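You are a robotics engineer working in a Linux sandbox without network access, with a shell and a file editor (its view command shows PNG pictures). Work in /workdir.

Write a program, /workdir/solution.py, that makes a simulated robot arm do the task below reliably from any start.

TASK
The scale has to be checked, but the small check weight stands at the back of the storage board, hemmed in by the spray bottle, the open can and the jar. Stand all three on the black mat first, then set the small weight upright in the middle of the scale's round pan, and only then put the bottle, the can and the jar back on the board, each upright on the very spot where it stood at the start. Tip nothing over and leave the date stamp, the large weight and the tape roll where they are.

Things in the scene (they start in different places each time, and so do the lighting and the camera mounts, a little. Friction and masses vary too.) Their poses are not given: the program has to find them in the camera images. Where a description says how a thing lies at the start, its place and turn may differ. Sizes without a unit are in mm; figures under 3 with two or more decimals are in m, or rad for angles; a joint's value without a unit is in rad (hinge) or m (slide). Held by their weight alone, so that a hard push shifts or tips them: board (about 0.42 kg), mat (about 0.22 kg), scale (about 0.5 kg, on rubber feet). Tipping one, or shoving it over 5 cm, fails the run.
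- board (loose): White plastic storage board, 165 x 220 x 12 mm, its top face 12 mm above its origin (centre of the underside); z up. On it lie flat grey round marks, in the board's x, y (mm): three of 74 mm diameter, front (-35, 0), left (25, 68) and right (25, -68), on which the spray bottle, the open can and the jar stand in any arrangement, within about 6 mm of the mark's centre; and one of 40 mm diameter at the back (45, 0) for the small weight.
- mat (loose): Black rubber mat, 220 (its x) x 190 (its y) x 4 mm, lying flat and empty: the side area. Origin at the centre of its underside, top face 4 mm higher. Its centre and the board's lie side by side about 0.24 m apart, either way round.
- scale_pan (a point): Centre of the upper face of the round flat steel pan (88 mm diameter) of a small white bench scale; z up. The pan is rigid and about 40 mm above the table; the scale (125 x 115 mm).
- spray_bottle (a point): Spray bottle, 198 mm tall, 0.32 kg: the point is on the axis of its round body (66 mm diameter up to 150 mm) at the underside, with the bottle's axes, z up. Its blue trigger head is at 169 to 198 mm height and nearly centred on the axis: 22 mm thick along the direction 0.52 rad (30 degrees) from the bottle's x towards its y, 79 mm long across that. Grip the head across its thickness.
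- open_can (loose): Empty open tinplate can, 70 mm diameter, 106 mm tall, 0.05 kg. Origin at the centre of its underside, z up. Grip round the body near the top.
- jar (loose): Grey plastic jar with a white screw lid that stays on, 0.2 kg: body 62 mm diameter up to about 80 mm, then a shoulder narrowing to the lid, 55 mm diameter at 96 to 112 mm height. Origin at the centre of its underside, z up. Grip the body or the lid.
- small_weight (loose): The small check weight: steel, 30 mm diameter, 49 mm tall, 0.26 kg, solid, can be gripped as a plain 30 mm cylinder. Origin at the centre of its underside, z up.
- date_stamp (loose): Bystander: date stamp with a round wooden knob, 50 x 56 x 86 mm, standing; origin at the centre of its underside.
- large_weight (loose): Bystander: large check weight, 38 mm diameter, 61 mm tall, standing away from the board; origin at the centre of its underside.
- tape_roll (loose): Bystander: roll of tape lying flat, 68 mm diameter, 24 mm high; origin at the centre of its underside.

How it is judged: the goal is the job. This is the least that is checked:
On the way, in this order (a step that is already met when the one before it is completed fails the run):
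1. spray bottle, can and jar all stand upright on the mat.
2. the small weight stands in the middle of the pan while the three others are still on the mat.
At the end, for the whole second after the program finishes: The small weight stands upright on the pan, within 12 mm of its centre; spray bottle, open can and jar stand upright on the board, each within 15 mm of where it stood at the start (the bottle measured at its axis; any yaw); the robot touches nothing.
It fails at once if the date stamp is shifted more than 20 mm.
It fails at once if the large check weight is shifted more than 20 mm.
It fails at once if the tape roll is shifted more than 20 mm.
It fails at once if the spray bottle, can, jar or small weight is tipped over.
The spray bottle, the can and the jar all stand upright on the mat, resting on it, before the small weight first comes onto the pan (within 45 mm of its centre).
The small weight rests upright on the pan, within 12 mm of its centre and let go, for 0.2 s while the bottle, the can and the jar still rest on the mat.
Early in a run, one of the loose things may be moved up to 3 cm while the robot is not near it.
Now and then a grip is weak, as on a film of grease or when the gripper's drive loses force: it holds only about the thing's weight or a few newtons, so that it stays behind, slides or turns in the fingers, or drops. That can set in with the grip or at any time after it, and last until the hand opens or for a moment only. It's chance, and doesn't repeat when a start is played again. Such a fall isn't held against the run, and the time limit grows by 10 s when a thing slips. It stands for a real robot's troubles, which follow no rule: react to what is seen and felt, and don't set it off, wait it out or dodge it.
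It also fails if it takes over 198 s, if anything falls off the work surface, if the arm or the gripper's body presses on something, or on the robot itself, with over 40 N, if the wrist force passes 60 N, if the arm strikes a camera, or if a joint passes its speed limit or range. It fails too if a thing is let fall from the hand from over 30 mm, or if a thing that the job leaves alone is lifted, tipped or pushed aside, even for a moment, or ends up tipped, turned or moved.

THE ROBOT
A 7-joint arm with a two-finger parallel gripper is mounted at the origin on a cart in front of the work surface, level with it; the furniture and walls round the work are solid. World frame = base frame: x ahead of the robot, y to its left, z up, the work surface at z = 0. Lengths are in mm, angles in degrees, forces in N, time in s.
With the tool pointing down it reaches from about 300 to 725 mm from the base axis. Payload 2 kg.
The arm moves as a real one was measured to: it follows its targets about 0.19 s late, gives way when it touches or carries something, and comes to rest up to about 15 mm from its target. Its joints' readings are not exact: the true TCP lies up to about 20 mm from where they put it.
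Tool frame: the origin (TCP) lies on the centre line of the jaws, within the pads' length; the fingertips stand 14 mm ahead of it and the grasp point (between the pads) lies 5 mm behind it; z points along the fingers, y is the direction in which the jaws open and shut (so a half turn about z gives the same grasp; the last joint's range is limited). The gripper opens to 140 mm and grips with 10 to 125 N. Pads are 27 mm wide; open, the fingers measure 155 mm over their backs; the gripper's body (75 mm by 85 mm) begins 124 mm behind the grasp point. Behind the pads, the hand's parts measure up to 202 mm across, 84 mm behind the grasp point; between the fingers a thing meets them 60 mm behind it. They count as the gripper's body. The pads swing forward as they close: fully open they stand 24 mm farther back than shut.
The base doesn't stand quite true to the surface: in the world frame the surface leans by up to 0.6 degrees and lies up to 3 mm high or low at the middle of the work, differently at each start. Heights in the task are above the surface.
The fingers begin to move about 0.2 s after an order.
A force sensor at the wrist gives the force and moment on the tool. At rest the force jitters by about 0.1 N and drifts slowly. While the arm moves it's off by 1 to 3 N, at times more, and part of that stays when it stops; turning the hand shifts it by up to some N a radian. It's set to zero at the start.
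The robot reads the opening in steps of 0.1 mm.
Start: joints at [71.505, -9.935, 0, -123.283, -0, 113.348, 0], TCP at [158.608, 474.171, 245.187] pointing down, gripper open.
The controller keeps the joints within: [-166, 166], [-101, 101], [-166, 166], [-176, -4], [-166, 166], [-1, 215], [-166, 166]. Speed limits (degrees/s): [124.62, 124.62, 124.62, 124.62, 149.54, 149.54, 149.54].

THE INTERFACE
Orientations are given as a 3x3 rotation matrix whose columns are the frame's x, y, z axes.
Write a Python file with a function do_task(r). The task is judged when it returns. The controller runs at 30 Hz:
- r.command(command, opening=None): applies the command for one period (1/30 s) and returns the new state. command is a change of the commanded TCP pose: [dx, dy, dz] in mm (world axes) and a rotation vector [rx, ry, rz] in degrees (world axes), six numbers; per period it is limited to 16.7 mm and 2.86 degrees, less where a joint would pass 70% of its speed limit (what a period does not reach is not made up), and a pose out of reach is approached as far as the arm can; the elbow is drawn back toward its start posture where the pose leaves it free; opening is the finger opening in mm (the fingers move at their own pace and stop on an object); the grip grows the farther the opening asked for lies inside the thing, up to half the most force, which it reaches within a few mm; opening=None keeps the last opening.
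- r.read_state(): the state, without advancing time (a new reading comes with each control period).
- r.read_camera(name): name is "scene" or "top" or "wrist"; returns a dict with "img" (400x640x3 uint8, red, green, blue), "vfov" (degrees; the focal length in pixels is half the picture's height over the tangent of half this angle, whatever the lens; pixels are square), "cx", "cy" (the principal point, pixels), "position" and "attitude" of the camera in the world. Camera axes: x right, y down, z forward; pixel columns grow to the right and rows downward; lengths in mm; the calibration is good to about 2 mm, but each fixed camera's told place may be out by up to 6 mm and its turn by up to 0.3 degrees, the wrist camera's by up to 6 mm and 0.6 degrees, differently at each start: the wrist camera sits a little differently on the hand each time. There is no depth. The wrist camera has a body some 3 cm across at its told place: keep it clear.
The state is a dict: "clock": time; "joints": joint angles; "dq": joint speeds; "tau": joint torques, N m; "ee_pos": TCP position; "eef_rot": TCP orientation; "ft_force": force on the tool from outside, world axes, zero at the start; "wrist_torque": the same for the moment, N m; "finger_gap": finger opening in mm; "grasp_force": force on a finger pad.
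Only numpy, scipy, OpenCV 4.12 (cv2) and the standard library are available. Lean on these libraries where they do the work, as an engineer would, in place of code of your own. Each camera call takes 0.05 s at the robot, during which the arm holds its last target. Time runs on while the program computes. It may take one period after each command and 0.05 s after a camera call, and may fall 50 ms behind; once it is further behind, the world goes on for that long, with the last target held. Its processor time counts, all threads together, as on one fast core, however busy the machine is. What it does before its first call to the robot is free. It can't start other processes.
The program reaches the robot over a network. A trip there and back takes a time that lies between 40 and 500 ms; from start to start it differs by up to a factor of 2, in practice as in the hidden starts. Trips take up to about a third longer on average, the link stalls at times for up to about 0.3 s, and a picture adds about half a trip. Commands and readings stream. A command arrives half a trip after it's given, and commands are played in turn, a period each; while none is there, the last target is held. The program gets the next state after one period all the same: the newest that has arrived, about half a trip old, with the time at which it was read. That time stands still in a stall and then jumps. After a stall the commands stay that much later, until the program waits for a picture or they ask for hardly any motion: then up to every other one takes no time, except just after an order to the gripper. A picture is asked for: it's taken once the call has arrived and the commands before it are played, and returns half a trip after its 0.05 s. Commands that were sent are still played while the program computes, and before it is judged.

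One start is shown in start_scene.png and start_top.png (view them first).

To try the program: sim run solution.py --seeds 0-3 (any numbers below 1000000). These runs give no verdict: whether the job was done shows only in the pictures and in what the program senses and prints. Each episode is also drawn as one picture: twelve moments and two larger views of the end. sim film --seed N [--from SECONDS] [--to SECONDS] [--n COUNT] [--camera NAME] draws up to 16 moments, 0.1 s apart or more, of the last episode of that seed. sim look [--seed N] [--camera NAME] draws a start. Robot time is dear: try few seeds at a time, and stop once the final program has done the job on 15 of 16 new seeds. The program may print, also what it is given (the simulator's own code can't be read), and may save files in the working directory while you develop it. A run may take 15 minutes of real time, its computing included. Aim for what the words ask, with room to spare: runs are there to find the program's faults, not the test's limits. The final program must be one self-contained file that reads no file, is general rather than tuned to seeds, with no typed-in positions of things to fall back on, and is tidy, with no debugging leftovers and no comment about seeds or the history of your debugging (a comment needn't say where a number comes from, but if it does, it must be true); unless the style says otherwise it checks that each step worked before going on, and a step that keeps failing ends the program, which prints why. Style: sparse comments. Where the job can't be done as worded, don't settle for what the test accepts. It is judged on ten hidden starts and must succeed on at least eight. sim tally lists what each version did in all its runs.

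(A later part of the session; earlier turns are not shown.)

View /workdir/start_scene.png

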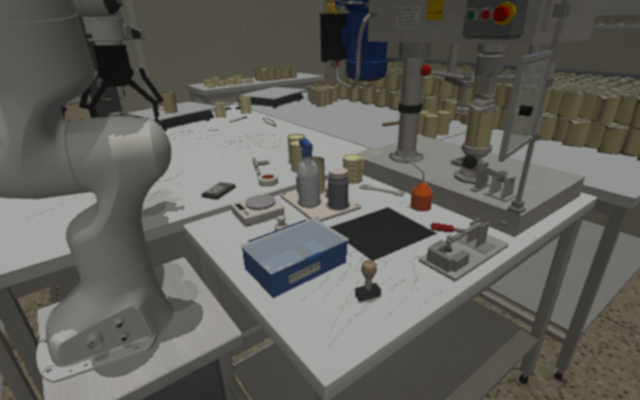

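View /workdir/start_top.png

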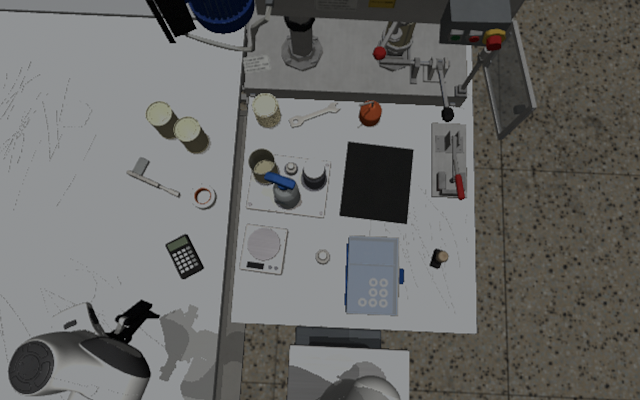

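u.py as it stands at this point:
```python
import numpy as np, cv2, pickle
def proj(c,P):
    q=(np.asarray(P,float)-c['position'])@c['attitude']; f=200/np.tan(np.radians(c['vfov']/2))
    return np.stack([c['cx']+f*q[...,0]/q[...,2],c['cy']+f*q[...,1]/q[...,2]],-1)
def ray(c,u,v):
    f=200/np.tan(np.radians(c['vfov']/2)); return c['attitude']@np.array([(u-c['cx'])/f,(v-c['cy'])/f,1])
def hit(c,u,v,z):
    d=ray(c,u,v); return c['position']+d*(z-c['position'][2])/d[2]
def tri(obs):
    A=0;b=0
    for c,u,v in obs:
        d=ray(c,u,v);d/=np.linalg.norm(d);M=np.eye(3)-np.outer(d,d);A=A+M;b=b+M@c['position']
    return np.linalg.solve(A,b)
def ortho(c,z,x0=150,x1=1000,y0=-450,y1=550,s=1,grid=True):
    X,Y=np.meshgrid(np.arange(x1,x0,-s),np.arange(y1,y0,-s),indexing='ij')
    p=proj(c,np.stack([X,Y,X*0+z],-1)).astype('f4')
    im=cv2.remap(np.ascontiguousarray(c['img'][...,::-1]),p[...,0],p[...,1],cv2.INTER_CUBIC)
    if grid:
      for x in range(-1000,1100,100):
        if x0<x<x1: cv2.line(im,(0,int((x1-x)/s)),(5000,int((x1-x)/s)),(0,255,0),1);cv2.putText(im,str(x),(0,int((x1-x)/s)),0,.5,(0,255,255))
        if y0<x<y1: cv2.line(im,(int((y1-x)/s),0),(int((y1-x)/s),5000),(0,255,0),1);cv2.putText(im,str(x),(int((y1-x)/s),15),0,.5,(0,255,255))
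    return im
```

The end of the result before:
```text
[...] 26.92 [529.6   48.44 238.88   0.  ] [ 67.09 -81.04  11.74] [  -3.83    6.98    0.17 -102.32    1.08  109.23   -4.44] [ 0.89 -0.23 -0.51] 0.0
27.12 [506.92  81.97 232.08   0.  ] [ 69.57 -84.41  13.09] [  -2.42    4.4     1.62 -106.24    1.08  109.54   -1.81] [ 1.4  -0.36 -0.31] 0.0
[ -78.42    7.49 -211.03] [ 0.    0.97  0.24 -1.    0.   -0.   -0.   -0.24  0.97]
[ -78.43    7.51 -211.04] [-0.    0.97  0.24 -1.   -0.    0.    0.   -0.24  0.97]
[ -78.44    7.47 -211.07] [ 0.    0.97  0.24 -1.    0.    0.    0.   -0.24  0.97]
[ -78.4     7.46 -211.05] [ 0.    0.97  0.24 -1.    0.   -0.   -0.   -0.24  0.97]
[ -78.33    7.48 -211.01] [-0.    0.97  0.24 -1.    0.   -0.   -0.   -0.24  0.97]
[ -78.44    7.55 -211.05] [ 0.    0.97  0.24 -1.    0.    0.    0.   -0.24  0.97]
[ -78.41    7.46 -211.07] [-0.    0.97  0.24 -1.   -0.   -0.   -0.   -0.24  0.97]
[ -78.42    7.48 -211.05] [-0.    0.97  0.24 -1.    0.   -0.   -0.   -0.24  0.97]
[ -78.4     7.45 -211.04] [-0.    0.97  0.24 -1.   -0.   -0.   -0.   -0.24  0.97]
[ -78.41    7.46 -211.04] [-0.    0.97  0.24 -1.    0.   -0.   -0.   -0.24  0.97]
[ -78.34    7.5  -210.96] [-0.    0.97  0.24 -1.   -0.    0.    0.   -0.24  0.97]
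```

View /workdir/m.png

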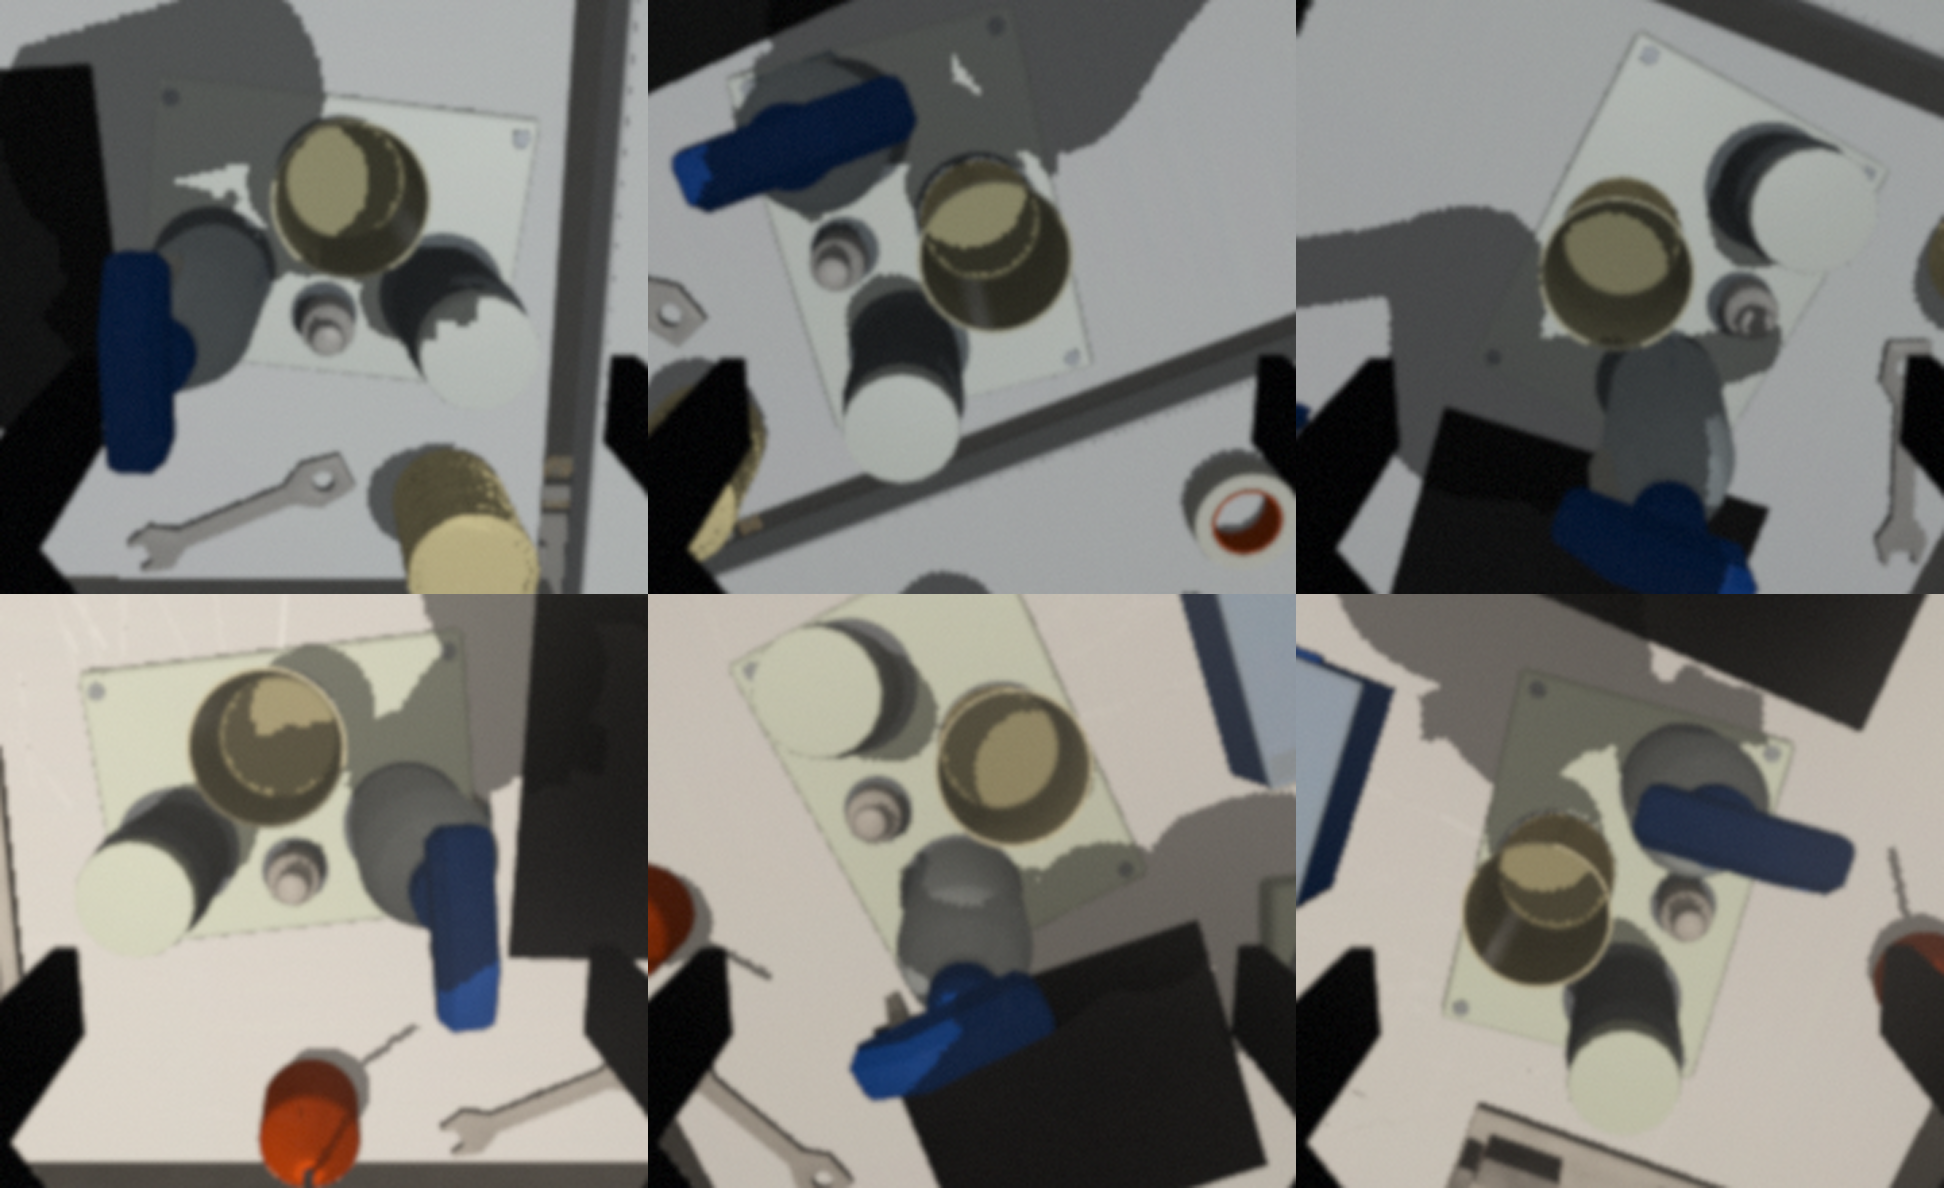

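```bash
cd /workdir; cat >> u.py <<'E'
from scipy.spatial.transform import Rotation as Rot
DH=[(0,333,0),(0,0,-90),(0,316,90),(82.5,0,90),(-82.5,384,-90),(0,0,90),(88,0,90)]
def fk(q):
    T=np.eye(4);Z=[];O=[]
    for (a,d,al),t in zip(DH,np.radians(q)):
        ca,sa,c,s=np.cos(np.radians(al)),np.sin(np.radians(al)),np.cos(t),np.sin(t)
        T=T@np.array([[c,-s,0,a],[s*ca,c*ca,-sa,-sa*d],[s*sa,c*sa,ca,ca*d],[0,0,0,1]]);Z.append(T[:3,2]);O.append(T[:3,3])
    return T,np.array(Z),np.array(O)
def jac(s):
    T,Z,O=fk(s['joints']); return np.vstack([np.cross(Z,s['ee_pos']-O).T*np.pi/180,Z.T])
def Rz(y): return Rot.from_euler('z',y,degrees=True).as_matrix()@np.diag([1,-1,-1])
E
python3 -c "
from u import *
np.set_printoptions(precision=2,suppress=True,linewidth=200)
ims=[]
for f in ('d/p1_624_-55.pkl','d/p1_597_211.pkl'):
  log,p=pickle.load(open(f,'rb'))
  for c in p:
   if c['name']=='wrist':
    s=c['state']; T=fk(s['joints'])[0]
    cm=[l for l in log if l[1]['clock']<=s['clock']]
    if not cm: 
      print(T[:3,:3].T@(s['ee_pos']-T[:3,3]),s['eef_rot'].T@(c['position']-s['ee_pos']),Rot.from_matrix(s['eef_rot'].T@c['attitude']).as_euler('zyx',degrees=True),c['vfov'],c['cx'],c['cy'])
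      im=cv2.resize(c['img'][200:300,190:470,::-1],None,fx=6,fy=6,interpolation=cv2.INTER_CUBIC)
      for y in (-70,70):
        for x in (-13.5,13.5):
          u=proj(c,s['ee_pos']+s['eef_rot']@[x,y,-10]);print(u);cv2.circle(im,tuple(((u-[190,200]+.5)*6).astype(int)),3,(0,0,255),-1)
      ims.append(im);continue
    cm=cm[-1][0]
    e=np.r_[s['ee_pos']-cm[:3],np.degrees(Rot.from_matrix(s['eef_rot']@Rz(cm[3]).T).as_rotvec())]
    print(np.linalg.pinv(jac(s))@e, s['joints'])
cv2.imwrite('m.png',np.vstack(ims))
"
```

View /workdir/m.png

```text
[  0.    -0.   336.87] [ -78.42    7.49 -211.03] [-90.    13.66   0.02] 70.5653666458648 319.4294702624474 203.64745570888786
[423.27 224.57]
[420.23 258.12]
[235.45 224.6 ]
[237.92 258.15]
[ 0.05 -0.73 -0.01 -1.7  -1.08  1.72 -0.69] [  30.      4.66  -12.22 -104.86    0.12  110.14   16.69]
[ 0.36 -0.74 -0.18 -1.82 -0.97  1.71  0.83] [ 22.56  17.3   -7.21 -87.69   1.28 105.47  15.78]
[-0.14  1.73  0.06  1.94  1.18 -0.64  0.69] [ 16.56  14.02   0.5  -91.89   1.08 105.47 -52.17]
[-0.15  1.7   0.03  1.82 -0.08 -0.65 -0.91] [ 21.6   14.02  -5.17 -92.03   1.08 105.47  85.42]
[ 0.04  1.47  0.01  1.67  0.28 -1.09  0.89] [  0.2    9.12  -5.8  -98.46   1.08 106.65  -4.95]
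[ 0.15  0.88 -0.04  0.8   0.07 -0.72  0.93] [  -2.15   15.75   -3.2  -112.2     1.08  127.12   -5.05]
[ 0.08  0.1   0.03 -0.35  0.34 -0.27  0.7 ] [  -3.1    15.75   -2.16 -112.19    1.08  127.2    -5.05]
[-0.05  0.18  0.11 -0.24  0.52 -0.31  0.11] [  -3.25   15.75   -1.57 -112.19    1.08  127.2    -5.05]
[-0.06 -0.15  0.12  0.    0.57 -0.78  0.08] [  -3.47   15.8    -1.34 -112.19    1.08  127.36   -5.05]
[-0.13  1.63 -0.12  1.51 -0.49 -1.14 -0.85] [  19.92  -12.3    10.27 -132.5     2.4   119.13   27.84]
[  0.    -0.   336.87] [ -78.41    7.47 -211.04] [-90.    13.66   0.02] 70.5653666458648 319.4294702624474 203.64745570888786
[423.25 224.57]
[420.2  258.11]
[235.43 224.59]
[237.89 258.14]
[ 0.13 -0.72  0.16 -1.61 -1.62  1.7   1.27] [  12.5    -0.57  -15.11 -111.18   -1.56  111.43   -1.68]
[ 0.36 -0.6  -0.1  -1.64 -1.08  1.72  1.06] [  5.31  12.35  -8.54 -94.7    0.89 107.61  -2.79]
[ 0.01  1.74  0.04  1.78  0.68 -0.33  0.82] [ -1.15   9.02  -1.59 -98.8    0.9  107.53 -72.02]
[-0.2   1.73  0.01  1.73  0.39 -0.34 -1.09] [  0.63   9.01  -3.74 -98.87   0.89 107.53  65.87]
[-0.16 -0.82 -0.03 -1.86  0.75  1.71  0.6 ] [ 13.3   13.19   6.77 -93.41  -0.96 107.17  21.13]
[-0.06  0.9  -0.03  0.81  0.48 -0.74  0.59] [  16.31   21.21    3.34 -104.1    -0.96  124.44   20.95]
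[ 0.06  0.13 -0.15 -0.35  0.01 -0.3   0.74] [  17.37   21.21    2.04 -104.08   -0.96  124.48   20.64]
[ 0.06 -0.14 -0.17 -0.62 -0.23 -0.16  0.46] [  18.28   21.2     1.48 -103.93   -0.96  124.48   20.64]
[ 0.1  -0.35 -0.21 -0.37 -0.35 -0.66  0.54] [  18.61   21.34    1.12 -103.93   -0.95  124.59   20.64]
[ 0.02  0.74  0.24  0.97 -0.16 -1.08  0.93] [ -16.84  -13.35  -13.18 -133.02   -3.92  119.14  -27.07]
```

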